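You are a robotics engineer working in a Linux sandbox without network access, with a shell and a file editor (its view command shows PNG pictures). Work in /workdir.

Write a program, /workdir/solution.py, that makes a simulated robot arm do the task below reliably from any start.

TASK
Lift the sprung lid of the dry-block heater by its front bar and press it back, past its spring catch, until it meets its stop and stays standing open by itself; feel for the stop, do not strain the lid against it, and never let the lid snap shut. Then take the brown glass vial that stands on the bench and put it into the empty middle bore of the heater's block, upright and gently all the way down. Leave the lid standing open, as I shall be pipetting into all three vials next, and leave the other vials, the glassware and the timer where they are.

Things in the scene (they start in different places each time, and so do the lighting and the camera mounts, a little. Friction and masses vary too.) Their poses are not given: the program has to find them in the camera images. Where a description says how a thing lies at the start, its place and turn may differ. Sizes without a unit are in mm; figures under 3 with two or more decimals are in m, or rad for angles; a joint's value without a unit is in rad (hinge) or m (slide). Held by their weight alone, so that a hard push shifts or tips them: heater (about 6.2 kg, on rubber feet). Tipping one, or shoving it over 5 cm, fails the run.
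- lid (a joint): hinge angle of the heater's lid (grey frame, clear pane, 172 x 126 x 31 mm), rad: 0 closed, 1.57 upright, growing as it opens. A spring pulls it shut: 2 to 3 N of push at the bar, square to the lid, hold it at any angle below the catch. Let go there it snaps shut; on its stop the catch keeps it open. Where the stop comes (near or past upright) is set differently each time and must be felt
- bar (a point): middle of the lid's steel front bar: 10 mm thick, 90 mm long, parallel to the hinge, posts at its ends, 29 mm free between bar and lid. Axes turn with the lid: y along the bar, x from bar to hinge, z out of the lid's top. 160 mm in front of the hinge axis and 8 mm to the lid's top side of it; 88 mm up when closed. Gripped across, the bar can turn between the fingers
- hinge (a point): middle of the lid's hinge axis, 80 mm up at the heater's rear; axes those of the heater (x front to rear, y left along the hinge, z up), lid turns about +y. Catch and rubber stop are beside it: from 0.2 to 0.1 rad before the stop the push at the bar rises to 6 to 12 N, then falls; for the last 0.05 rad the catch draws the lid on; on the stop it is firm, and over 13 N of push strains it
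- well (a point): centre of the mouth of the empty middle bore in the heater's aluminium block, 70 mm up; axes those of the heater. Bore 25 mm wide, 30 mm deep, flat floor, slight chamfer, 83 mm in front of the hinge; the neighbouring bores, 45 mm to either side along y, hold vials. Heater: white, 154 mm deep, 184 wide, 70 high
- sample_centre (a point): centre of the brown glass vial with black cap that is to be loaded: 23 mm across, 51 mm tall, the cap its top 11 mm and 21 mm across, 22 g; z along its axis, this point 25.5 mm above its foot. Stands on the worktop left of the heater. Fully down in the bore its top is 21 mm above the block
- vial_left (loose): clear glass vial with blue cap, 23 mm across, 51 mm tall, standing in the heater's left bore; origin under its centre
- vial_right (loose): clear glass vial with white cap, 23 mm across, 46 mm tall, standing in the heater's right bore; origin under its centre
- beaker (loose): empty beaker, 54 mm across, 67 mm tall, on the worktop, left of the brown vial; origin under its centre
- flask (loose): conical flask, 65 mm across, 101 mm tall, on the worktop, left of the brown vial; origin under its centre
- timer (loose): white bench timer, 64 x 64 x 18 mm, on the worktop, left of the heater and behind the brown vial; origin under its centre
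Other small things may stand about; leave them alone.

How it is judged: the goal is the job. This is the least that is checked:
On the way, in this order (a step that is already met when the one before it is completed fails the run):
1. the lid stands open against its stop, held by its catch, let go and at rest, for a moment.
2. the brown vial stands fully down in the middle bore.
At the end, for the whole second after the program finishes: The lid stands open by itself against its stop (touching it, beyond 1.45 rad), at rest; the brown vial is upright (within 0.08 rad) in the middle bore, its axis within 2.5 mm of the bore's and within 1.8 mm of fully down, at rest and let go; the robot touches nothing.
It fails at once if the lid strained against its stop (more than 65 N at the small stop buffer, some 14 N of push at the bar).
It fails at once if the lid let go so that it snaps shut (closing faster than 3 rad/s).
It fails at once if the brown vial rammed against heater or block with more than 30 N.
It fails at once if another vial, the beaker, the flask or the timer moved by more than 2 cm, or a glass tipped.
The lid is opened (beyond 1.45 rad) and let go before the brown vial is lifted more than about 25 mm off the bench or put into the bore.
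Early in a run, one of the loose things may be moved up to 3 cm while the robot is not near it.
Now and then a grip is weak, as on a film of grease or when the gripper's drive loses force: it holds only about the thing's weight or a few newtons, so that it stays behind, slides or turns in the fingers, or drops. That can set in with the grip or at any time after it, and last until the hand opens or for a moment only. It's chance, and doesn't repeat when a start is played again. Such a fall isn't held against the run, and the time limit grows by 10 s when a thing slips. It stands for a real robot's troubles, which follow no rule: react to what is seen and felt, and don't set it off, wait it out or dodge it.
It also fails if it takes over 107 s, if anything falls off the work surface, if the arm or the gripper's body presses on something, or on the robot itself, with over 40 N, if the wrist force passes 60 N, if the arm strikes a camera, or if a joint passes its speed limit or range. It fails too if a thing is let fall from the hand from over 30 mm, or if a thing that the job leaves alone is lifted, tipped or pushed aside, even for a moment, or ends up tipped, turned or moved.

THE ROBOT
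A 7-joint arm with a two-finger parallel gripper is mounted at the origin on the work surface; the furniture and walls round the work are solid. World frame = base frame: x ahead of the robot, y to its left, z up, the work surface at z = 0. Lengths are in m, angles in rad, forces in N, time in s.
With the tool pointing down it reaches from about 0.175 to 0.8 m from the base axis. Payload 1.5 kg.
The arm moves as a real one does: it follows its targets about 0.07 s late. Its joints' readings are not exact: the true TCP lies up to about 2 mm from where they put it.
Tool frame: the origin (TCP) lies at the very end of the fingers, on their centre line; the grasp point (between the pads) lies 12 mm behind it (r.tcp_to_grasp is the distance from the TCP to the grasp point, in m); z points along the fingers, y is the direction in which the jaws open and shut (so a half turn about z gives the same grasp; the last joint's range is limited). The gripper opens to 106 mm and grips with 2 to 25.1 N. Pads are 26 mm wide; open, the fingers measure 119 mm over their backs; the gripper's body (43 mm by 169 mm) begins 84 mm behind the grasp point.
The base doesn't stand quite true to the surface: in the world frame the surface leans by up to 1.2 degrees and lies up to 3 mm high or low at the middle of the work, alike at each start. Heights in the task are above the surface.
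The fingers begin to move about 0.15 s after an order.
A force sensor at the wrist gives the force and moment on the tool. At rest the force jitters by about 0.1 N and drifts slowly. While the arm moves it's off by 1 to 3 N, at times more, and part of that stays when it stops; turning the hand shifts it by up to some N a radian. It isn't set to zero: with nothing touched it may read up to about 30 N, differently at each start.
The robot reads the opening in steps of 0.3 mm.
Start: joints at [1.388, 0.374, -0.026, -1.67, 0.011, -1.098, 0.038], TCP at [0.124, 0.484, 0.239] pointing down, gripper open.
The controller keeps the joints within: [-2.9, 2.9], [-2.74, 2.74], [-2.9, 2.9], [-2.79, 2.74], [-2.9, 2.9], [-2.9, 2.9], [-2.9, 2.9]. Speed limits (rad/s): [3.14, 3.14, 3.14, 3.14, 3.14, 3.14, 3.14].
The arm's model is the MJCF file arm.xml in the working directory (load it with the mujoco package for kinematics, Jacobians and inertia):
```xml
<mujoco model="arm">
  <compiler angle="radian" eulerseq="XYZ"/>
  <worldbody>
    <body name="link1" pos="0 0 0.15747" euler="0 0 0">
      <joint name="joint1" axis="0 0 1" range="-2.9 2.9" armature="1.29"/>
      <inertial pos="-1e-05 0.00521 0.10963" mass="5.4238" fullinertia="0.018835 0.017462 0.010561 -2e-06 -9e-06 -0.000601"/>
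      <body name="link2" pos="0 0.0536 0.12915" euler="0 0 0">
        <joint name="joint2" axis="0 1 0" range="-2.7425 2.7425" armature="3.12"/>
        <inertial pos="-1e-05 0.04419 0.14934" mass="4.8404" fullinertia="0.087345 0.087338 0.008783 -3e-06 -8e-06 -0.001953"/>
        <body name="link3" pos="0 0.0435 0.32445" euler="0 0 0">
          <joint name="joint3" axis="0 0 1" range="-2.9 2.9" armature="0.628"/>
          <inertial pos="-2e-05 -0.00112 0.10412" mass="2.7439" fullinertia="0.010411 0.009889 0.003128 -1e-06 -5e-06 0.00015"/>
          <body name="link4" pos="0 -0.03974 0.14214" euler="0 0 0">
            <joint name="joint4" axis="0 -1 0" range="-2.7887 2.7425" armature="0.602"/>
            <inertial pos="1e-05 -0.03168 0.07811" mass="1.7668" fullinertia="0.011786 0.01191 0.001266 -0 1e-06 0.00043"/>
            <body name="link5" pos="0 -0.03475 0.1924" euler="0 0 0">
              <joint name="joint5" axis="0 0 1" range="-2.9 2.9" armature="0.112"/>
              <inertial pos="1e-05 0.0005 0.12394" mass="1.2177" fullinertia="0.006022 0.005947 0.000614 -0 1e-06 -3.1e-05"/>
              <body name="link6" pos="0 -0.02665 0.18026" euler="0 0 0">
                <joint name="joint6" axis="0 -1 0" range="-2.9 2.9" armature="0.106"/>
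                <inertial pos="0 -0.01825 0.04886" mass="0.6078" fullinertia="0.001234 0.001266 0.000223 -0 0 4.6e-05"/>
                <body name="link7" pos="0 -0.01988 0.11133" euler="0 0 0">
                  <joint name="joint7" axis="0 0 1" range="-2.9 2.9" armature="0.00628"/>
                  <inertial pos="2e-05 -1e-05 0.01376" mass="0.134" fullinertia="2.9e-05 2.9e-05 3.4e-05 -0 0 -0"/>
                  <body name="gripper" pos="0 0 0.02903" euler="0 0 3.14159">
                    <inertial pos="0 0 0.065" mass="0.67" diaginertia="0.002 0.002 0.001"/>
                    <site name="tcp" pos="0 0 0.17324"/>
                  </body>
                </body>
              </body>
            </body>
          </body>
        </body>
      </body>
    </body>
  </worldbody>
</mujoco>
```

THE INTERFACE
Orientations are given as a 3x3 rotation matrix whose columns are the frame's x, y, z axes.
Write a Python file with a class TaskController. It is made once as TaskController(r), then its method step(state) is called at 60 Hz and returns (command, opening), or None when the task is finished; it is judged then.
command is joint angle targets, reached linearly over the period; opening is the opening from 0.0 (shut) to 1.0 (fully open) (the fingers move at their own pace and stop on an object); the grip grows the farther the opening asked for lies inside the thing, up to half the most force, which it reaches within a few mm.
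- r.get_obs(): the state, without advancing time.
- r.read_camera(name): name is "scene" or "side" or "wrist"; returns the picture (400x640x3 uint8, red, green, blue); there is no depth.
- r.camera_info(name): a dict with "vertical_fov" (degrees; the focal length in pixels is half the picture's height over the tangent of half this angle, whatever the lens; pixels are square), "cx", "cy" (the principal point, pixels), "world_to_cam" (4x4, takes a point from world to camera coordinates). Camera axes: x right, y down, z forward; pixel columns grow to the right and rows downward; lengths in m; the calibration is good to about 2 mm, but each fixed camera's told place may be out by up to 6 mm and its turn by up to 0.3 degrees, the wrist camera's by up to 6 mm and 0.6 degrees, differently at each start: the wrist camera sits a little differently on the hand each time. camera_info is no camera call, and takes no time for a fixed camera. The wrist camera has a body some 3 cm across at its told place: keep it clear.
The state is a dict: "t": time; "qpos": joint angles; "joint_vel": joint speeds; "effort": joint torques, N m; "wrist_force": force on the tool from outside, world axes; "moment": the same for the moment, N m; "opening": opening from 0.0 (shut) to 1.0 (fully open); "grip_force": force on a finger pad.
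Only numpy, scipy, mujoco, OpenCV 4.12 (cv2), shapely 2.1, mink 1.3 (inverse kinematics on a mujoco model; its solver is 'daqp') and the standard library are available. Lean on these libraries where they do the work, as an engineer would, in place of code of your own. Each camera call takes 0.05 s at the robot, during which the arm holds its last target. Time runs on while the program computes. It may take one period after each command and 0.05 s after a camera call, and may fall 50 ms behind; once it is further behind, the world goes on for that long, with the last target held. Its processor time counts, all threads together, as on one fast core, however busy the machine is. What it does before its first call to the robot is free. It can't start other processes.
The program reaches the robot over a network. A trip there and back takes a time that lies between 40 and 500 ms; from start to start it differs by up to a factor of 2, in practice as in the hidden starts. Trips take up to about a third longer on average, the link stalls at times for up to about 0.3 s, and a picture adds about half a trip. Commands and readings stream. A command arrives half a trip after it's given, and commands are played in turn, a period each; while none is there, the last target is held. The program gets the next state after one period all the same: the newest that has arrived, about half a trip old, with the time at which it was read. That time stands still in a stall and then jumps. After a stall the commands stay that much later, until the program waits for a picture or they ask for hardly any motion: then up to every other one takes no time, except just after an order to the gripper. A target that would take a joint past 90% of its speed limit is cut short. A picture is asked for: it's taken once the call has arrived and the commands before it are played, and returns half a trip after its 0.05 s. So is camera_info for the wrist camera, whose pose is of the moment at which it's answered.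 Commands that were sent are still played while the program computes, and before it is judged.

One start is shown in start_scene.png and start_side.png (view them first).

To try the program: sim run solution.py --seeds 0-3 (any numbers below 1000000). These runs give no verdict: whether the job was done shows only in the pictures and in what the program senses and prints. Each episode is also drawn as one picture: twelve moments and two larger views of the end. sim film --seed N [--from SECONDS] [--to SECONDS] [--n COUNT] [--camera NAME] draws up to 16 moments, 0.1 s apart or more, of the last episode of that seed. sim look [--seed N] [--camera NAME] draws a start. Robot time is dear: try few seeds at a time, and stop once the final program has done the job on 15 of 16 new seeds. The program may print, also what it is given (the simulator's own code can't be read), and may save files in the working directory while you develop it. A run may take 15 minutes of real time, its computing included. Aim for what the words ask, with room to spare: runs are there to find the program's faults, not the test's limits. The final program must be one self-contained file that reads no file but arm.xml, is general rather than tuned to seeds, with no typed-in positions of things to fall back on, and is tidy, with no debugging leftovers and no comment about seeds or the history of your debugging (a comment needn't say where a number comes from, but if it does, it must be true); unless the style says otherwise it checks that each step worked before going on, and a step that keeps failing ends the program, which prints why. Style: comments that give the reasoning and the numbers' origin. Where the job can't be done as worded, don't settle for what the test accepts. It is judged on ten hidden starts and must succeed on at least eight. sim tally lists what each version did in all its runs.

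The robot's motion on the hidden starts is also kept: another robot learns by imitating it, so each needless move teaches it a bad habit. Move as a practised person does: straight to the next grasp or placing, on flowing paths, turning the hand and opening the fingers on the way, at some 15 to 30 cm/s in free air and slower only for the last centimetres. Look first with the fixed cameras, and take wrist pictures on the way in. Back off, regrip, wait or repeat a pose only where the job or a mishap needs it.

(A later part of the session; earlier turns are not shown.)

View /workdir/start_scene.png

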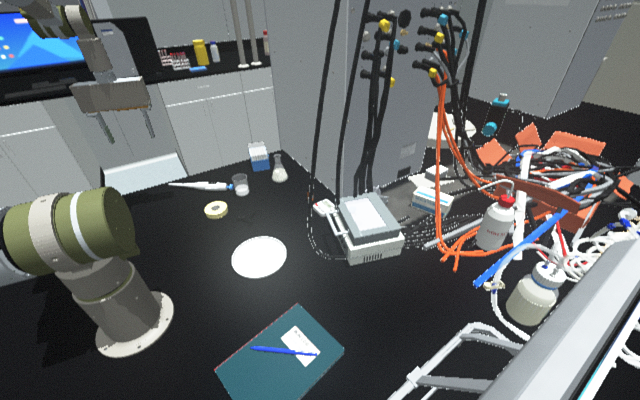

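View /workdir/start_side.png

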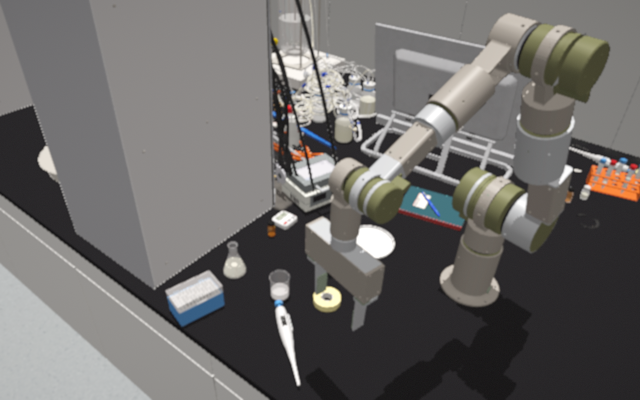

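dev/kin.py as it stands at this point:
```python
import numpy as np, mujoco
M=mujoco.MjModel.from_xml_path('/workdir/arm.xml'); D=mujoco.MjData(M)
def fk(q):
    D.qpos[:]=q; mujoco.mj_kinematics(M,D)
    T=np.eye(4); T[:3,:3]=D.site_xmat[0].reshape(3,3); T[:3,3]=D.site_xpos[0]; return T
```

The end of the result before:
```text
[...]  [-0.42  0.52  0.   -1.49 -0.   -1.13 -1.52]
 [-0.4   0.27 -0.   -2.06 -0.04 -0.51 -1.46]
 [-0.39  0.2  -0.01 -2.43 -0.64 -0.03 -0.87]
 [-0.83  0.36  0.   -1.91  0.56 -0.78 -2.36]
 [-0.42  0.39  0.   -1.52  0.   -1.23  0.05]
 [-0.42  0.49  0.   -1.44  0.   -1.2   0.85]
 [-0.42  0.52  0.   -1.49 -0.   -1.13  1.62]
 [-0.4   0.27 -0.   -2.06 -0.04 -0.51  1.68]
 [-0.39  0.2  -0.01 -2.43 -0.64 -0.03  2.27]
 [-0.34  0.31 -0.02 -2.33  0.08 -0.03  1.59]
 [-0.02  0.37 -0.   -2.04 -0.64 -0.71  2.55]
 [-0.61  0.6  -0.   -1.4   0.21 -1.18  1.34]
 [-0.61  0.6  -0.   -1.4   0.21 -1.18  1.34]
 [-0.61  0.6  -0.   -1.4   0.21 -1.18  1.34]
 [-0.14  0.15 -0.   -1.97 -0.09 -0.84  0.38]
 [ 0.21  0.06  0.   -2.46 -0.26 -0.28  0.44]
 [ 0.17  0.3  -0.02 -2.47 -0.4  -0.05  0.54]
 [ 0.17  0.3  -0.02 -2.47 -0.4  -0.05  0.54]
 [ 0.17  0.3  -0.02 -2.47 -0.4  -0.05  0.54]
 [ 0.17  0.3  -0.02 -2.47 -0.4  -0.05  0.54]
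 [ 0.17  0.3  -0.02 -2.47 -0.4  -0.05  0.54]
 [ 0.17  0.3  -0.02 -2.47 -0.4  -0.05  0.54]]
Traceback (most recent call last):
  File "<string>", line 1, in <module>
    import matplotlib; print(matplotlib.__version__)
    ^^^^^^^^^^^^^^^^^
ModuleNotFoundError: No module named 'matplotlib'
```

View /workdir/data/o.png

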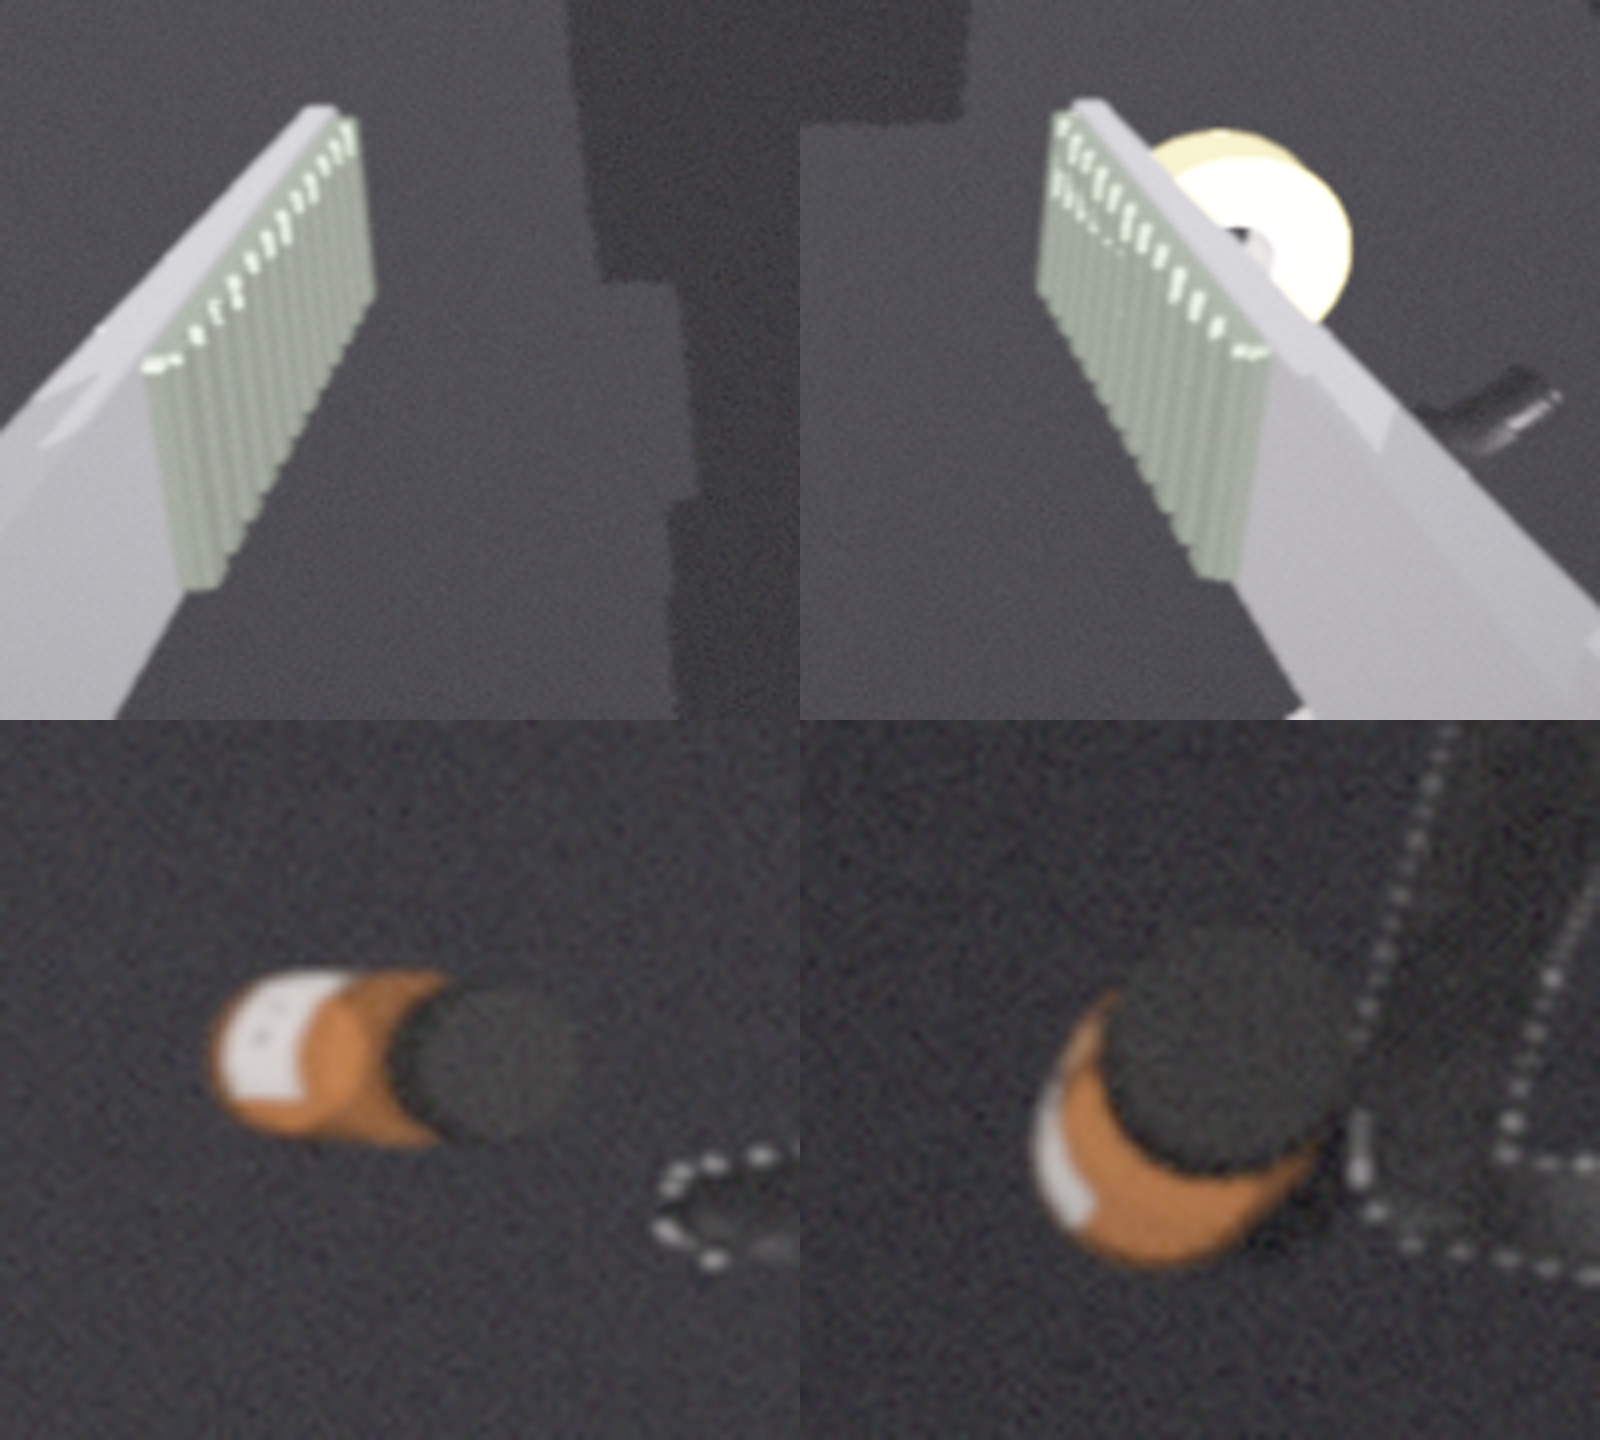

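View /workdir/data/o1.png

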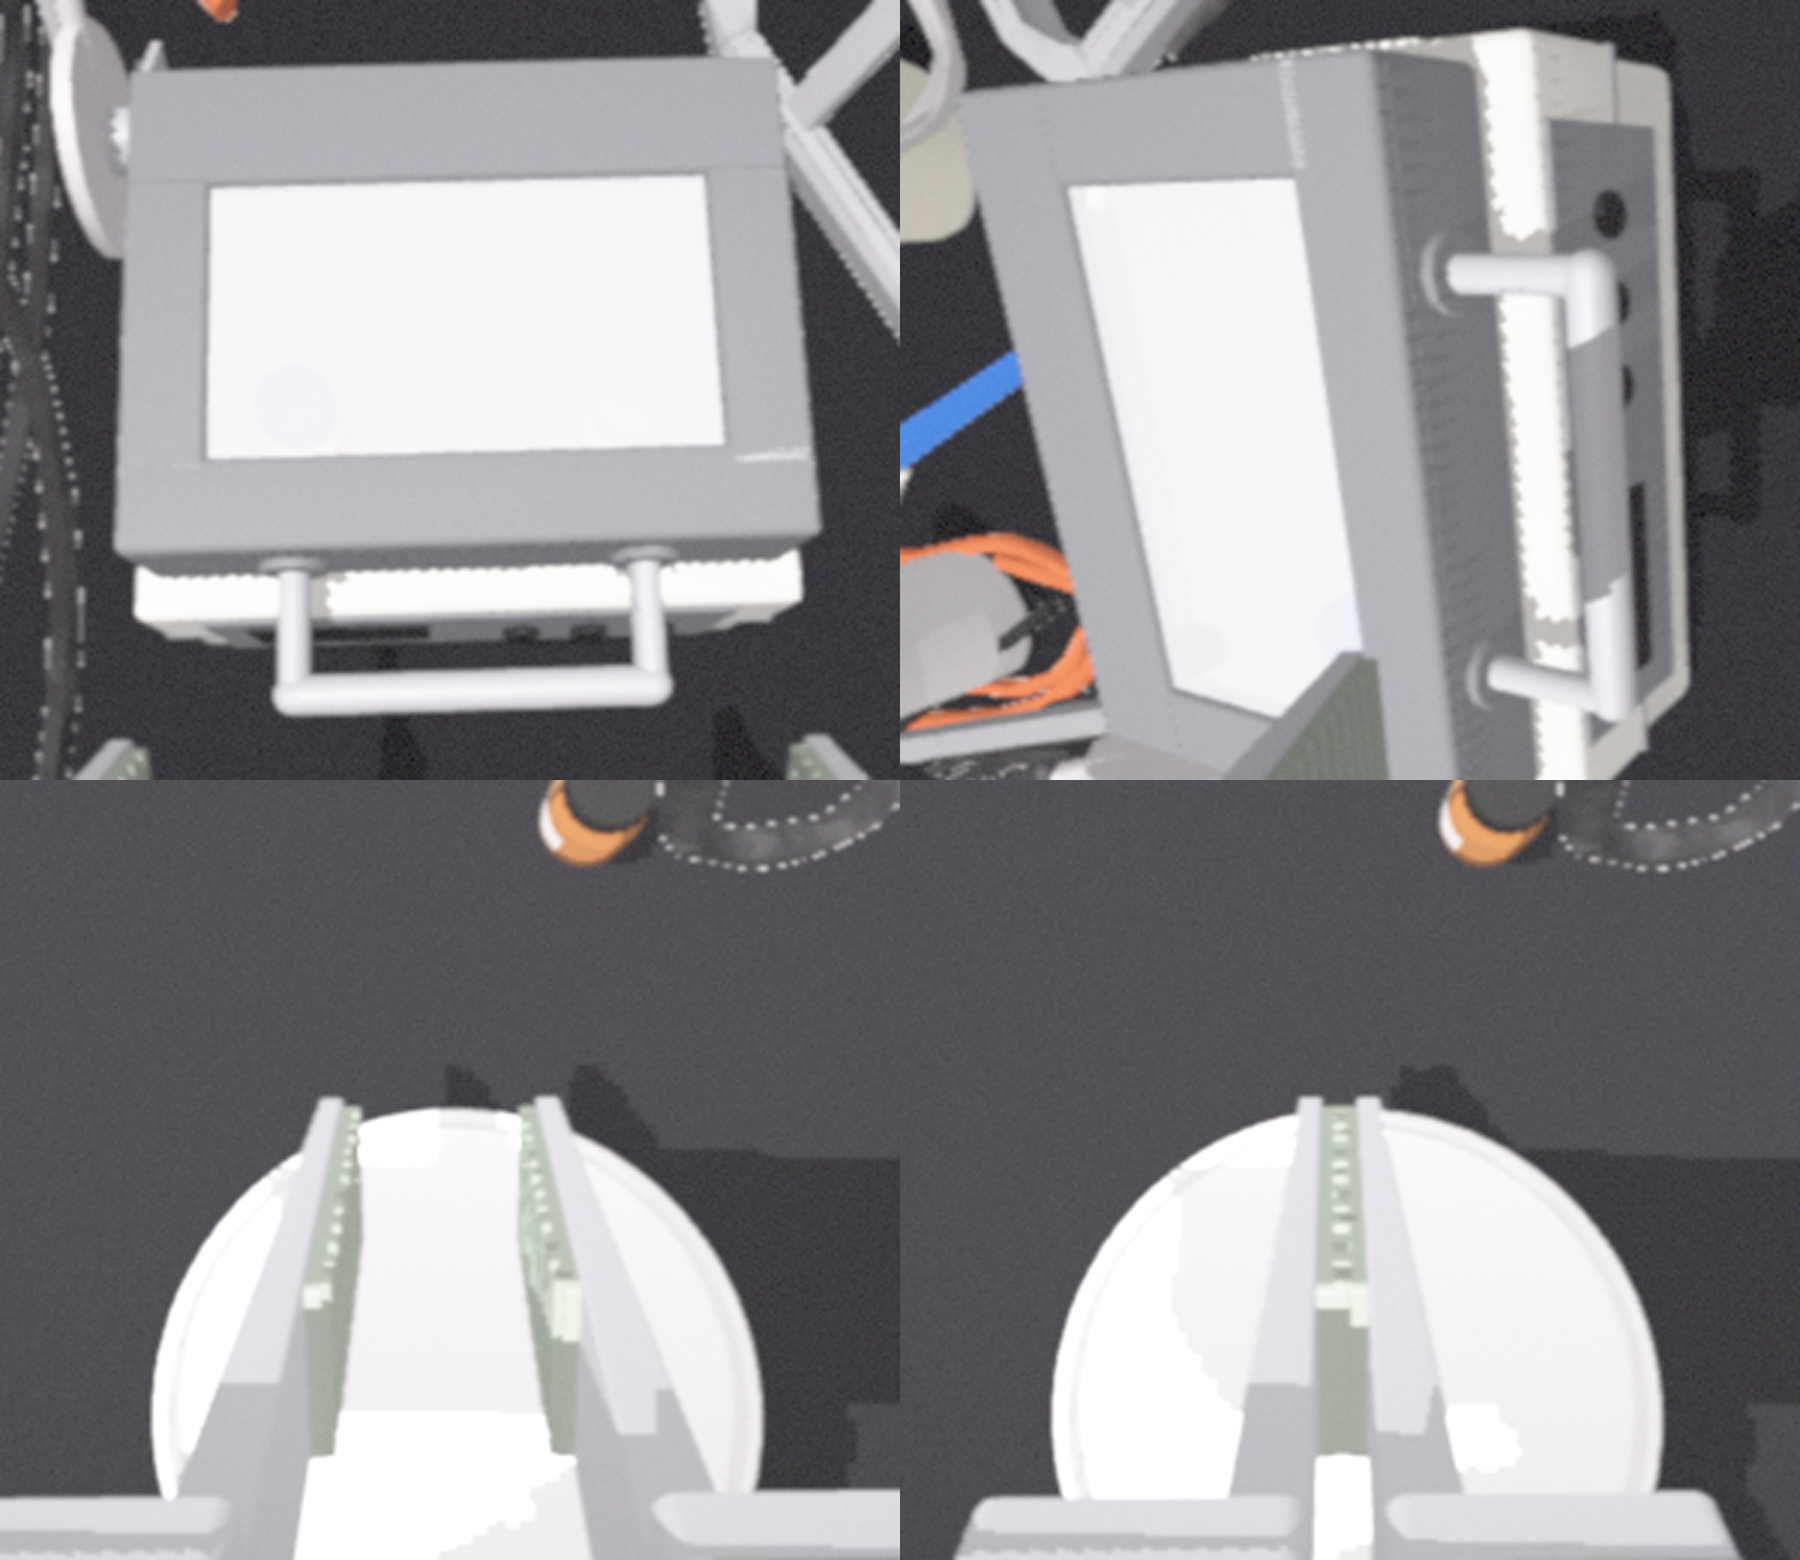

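```bash
cd /workdir/dev; cat > ba.py <<'E'
import pickle,numpy as np,cv2,sys
from kin import fk
from scipy.spatial.transform import Rotation as Rot
from scipy.optimize import least_squares
from scipy.ndimage import map_coordinates, gaussian_filter1d
np.set_printoptions(precision=4,suppress=True,linewidth=200)
def se3(v):
    T=np.eye(4); T[:3,:3]=Rot.from_rotvec(v[3:]).as_matrix(); T[:3,3]=v[:3]; return T
def ap(T,P): return P@T[:3,:3].T+T[:3,3]
def proj(info,c,k1=0,k2=0,fs=0):
    f=200/np.tan(np.radians(info['vertical_fov'])/2)*(1+fs)
    x=c[...,:2]/c[...,2:]; r2=(x*x).sum(-1,keepdims=True)
    return f*x*(1+k1*r2+k2*r2*r2)+[info['cx'],info['cy']]
def seg(a,b,n,m=.08): 
    t=np.linspace(m,1-m,n)[:,None]; a=np.array(a,float); b=np.array(b,float); return a+t*(b-a),np.tile((b-a)/np.linalg.norm(b-a),(n,1))
def rect(x0,x1,y0,y1,z,n):
    c=[(x0,y0,z),(x1,y0,z),(x1,y1,z),(x0,y1,z)]; s=[seg(c[i],c[(i+1)%4],n) for i in range(4)]
    return np.vstack([a for a,b in s]),np.vstack([b for a,b in s])
def search(g,uv,n,w,pol=1):
    s=np.arange(-w-2,w+2.01,.5); P=uv[:,None]+s[None,:,None]*n[:,None]; t=np.c_[-n[:,1],n[:,0]]
    prof=sum(map_coordinates(g,[(P+k*t[:,None])[...,1],(P+k*t[:,None])[...,0]],order=1,mode='nearest') for k in(-1,0,1))/3
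    G=gaussian_filter1d(prof,1.5,axis=1,order=1)*2
    G=(G*np.reshape(pol,(-1,1)))[:,3:-3]; s=s[3:-3]
    i=G[:,1:-1].argmax(1)+1; r=np.arange(len(i)); a,b,c=G[r,i-1],G[r,i],G[r,i+1]
    ok=(b>=a)&(b>=c)&(b>6)&(uv[:,0]>4)&(uv[:,0]<635)&(uv[:,1]>4)&(uv[:,1]<395)
    return uv+n*(s[i]+.25*(a-c)/np.minimum(a-2*b+c,-1e-6))[:,None],ok
if __name__=='__main__':
  d=pickle.load(open('/workdir/data/survey.pkl','rb')); P=[d['pics'][i] for i in range(7,25)]
  X0=np.linalg.inv(fk(d['pics'][34]['q']))@np.linalg.inv(d['pics'][34]['info']['world_to_cam']); print(X0, Rot.from_matrix(X0[:3,:3]).as_rotvec())
  names='hx hy hz hrx hry hyaw cx cy cz crx cry crz k1 k2 fs px0 px1 pw pz lx0 lx1 lw lz bias j1 j2 j3 j4 j5 j6 j7'.split()
  x0=dict.fromkeys(names,0.); x0.update(hx=.517,hy=-.257,hyaw=-.49,px0=-.026,px1=.046,pw=.063,pz=.102,lx0=-.043,lx1=.083,lw=.086,lz=.102)
  sig=dict.fromkeys(names,10.); sig.update({f'j{i}':.002 for i in range(1,8)}); sig['fs']=float(sys.argv[1]) ; sig['k2']=float(sys.argv[2])
  x0=np.array([x0[k] for k in names]); sig=np.array([sig[k] for k in names])
  def model(x,p):
    v=dict(zip(names,x)); H=se3([*x[:3],x[3],x[4],0])@se3([0,0,0,0,0,x[5]]); C=fk(p['q']+x[-7:])@X0@se3(x[6:12]); W=np.linalg.inv(C)@H
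    eye=np.linalg.inv(W)[:3,3]
    a,ta=rect(v['px0'],v['px1'],-v['pw'],v['pw'],v['pz'],14); b,tb=rect(v['lx0'],v['lx1'],-v['lw'],v['lw'],v['lz'],14)
    c,tc=seg((-.077,-.04,.088),(-.077,.04,.088),10); n=np.cross(tc,eye-c); n/=np.linalg.norm(n,axis=1)[:,None]
    Q=np.vstack([a,b,c-.005*n,c+.005*n]); Tn=np.vstack([ta,tb,-tc,tc])
    uv=proj(p['info'],ap(W,Q),v['k1'],v['k2'],v['fs']); t=proj(p['info'],ap(W,Q+1e-4*Tn),v['k1'],v['k2'],v['fs'])-uv; t/=np.linalg.norm(t,axis=1)[:,None]
    n=np.c_[t[:,1],-t[:,0]]
    return uv-n*v['bias'],n
  x=x0.copy()
  for w in [14,10,6,4,3,2,2]:
    obs=[]
    for p in P:
        g=p['img'].astype(float).mean(2); uv,n=model(x,p); m,ok=search(g,uv,n,w)
        if w>6: ok[56:]=False
        obs.append((m,n,ok))
    def res(x): return np.concatenate([((model(x,p)[0]-m)*n).sum(1)[ok] for p,(m,n,ok) in zip(P,obs)]+[(x-x0)/(sig if w<=6 else np.minimum(sig,.01))])
    s=least_squares(res,x,loss='cauchy',f_scale=max(.3,w/8),x_scale='jac',max_nfev=15); x=s.x; r=res(x)[:-len(x)]; print(w,len(r),np.median(abs(r)))
  sd=np.sqrt(np.diag(np.linalg.inv(s.jac.T@s.jac)))*.3
  for k,a,b in zip(names,x,sd): print(k,round(a,5),round(b,5))
  A=[]
  for p,(m,n,ok) in list(zip(P,obs))[2::4]:
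    im=cv2.resize(p['img'][...,::-1],None,fx=1.5,fy=1.5); uv,n=model(x,p)
    for u,o in zip(uv,ok): cv2.circle(im,tuple(((u+.5)*1.5*16-8).astype(int)),16,(0,255,0) if o else (0,0,255),-1,shift=4)
    A.append(im)
  cv2.imwrite('../data/o.png',np.vstack([np.hstack(A[:2]),np.hstack(A[2:4])]))
  pickle.dump(dict(zip(names,x)),open('../data/ba.pkl','wb'))
E
time python ba.py 0.0001 0.0001
```

View /workdir/data/o.png

```text
[[-0.0013 -0.9595 -0.2818  0.0762]
 [ 1.     -0.0012 -0.0006  0.0028]
 [ 0.0003 -0.2818  0.9595 -0.1525]
 [ 0.      0.      0.      1.    ]] [-0.2239 -0.2247  1.5604]
14 989 0.39203068293166243
10 979 0.35405880570612297
6 1827 0.5982483872947519
4 1676 0.3482626525006639
3 1681 0.32155909347061706
2 1625 0.29708622808742235
2 1621 0.29269158092805486
hx 0.51894 0.00044
hy -0.26702 0.00058
hz 0.00041 0.00075
hrx -0.00415 0.00097
hry 0.00798 0.00139
hyaw -0.45117 0.00146
cx -0.00407 0.00017
cy -0.0041 0.00015
cz 0.00019 0.00055
crx 0.0017 0.00053
cry 0.01026 0.00058
crz -0.00761 0.00115
k1 0.01604 0.0027
k2 0.0 3e-05
fs -0.0 3e-05
px0 -0.02809 0.00037
px1 0.04496 0.00021
pw 0.06402 0.00017
pz 0.10752 0.00071
lx0 -0.05177 0.00037
lx1 0.07844 0.00024
lw 0.08535 0.00018
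lz 0.10885 0.00074
bias 0.03611 0.16531
j1 -0.0 0.0006
j2 -0.00012 0.00062
j3 -0.01363 0.00077
j4 0.00368 0.00041
j5 0.00351 0.00017
j6 -8e-05 0.00026
j7 -0.0 0.0006

real	0m23.147s
user	0m38.975s
sys	0m0.198s
```

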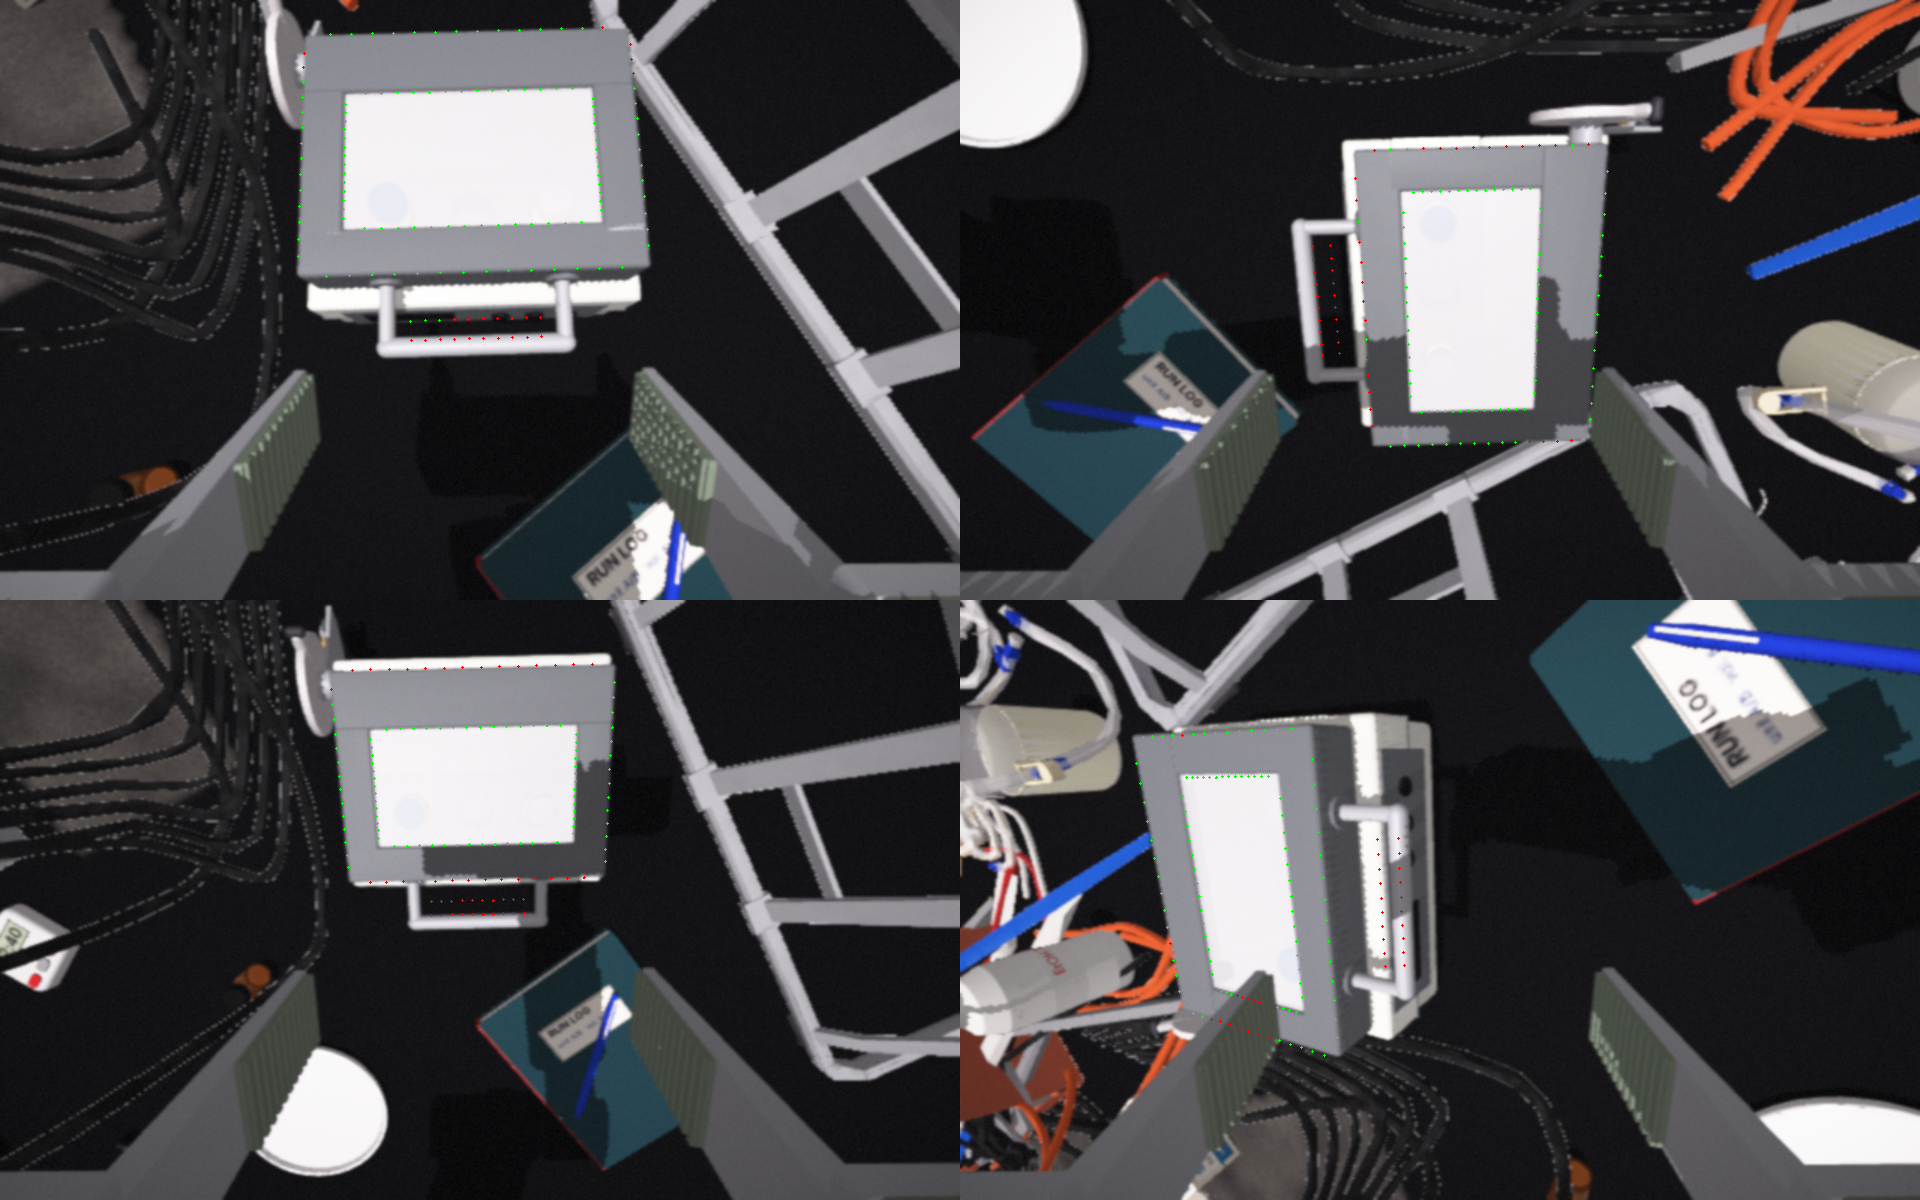

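```bash
cd /workdir/dev; export OMP_NUM_THREADS=1 OPENBLAS_NUM_THREADS=1; python - <<'E'
s=open('ba.py').read()
s=s.replace("hx=.517,hy=-.257,hyaw=-.49,px0=-.026,px1=.046,pw=.063,pz=.102,lx0=-.043,lx1=.083,lw=.086,lz=.102","hx=.5105,hy=-.263,hz=.005,hyaw=-.452,px0=-.019,px1=.054,pw=.064,pz=.102,lx0=-.043,lx1=.087,lw=.0855,lz=.103,cx=-.004,cy=-.004,cry=.01,crz=-.007")
s=s.replace("[14,10,6,4,3,2,2]","[6,4,3,2,2]")
# per view translation slack
s=s.replace("j6 j7'.split()","j6 j7'.split(); names=names[:-7]+[f'v{i}' for i in range(3*len(P))]+names[-7:]\n  for i,p in enumerate(P): p['i']=i")
s=s.replace("sig['fs']=","sig.update({f'v{i}':.0012 for i in range(3*len(P))}); sig['fs']=")
s=s.replace("C=fk(p['q']+x[-7:])@X0@se3(x[6:12]);","C=fk(p['q']+x[-7:])@X0@se3(x[6:12]); C[:3,3]+=x[24+3*p['i']:27+3*p['i']];")
s=s.replace("print(k,round(a,5),round(b,5))","k[0]=='v' or print(k,round(a,5),round(b,5))\n  print(x[24:-7].reshape(-1,3)*1e3)")
s=s.replace("max_nfev=15","max_nfev=8")
open('ba.py','w').write(s)
E
time python ba.py 0.0001 0.0001
```

View /workdir/data/o.png

```text
[[-0.0013 -0.9595 -0.2818  0.0762]
 [ 1.     -0.0012 -0.0006  0.0028]
 [ 0.0003 -0.2818  0.9595 -0.1525]
 [ 0.      0.      0.      1.    ]] [-0.2239 -0.2247  1.5604]
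6 1380 0.2127156671098606
4 1459 0.20804037652377916
3 1646 0.18666688924352576
2 1560 0.14530195762933404
2 1564 0.13658564276399265
hx 0.51057 0.10641
hy -0.26269 0.20716
hz 0.00509 0.00221
hrx -0.00504 0.00215
hry 0.00057 0.00306
hyaw -0.44921 0.40615
cx -0.00395 0.23938
cy -0.00403 0.00367
cz 0.00016 0.0046
crx 0.00105 0.01296
cry 0.01022 0.84132
crz -0.00222 2.86962
k1 -0.00189 0.00446
k2 0.0 3e-05
fs 0.0 3e-05
px0 -0.0192 0.00063
px1 0.05399 0.00124
pw 0.06721 0.00063
pz 0.10182 0.00024
lx0 -0.04297 0.0004
lx1 0.0876 0.00157
lw 0.08683 0.00081
lz 0.10298 0.00024
bias -0.14025 0.06442
j1 -0.00464 0.40574
j2 0.00013 0.00063
j3 -0.00167 0.00349
j4 -3e-05 0.00059
j5 -0.00024 0.00068
j6 6e-05 0.00056
j7 0.00151 2.99043
[[ 0.6484  1.0655  0.1823]
 [-0.2525 -0.3612 -0.1424]
 [-0.5221 -0.8712  1.0758]
 [ 0.0345 -0.7586  0.1373]
 [ 1.3954 -0.2457 -0.0243]
 [-0.3547  0.1333 -1.3037]
 [ 0.2662 -0.0683  0.1308]
 [-0.4067 -0.5381 -0.2587]
 [ 0.8561  0.427   0.2807]
 [-0.2568 -0.7241 -0.884 ]
 [-0.4212 -1.1047 -0.3189]
 [-0.6585 -0.8956 -1.269 ]
 [ 0.807   0.4685 -0.0856]
 [-0.2848 -0.3048  0.0549]
 [ 0.1837 -1.35    0.6063]
 [ 0.055  -0.5207 -0.5102]
 [-0.2781 -0.3558 -0.086 ]
 [-0.6062 -0.6369 -0.4314]]

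real	0m13.207s
user	0m12.917s
sys	0m0.157s
```

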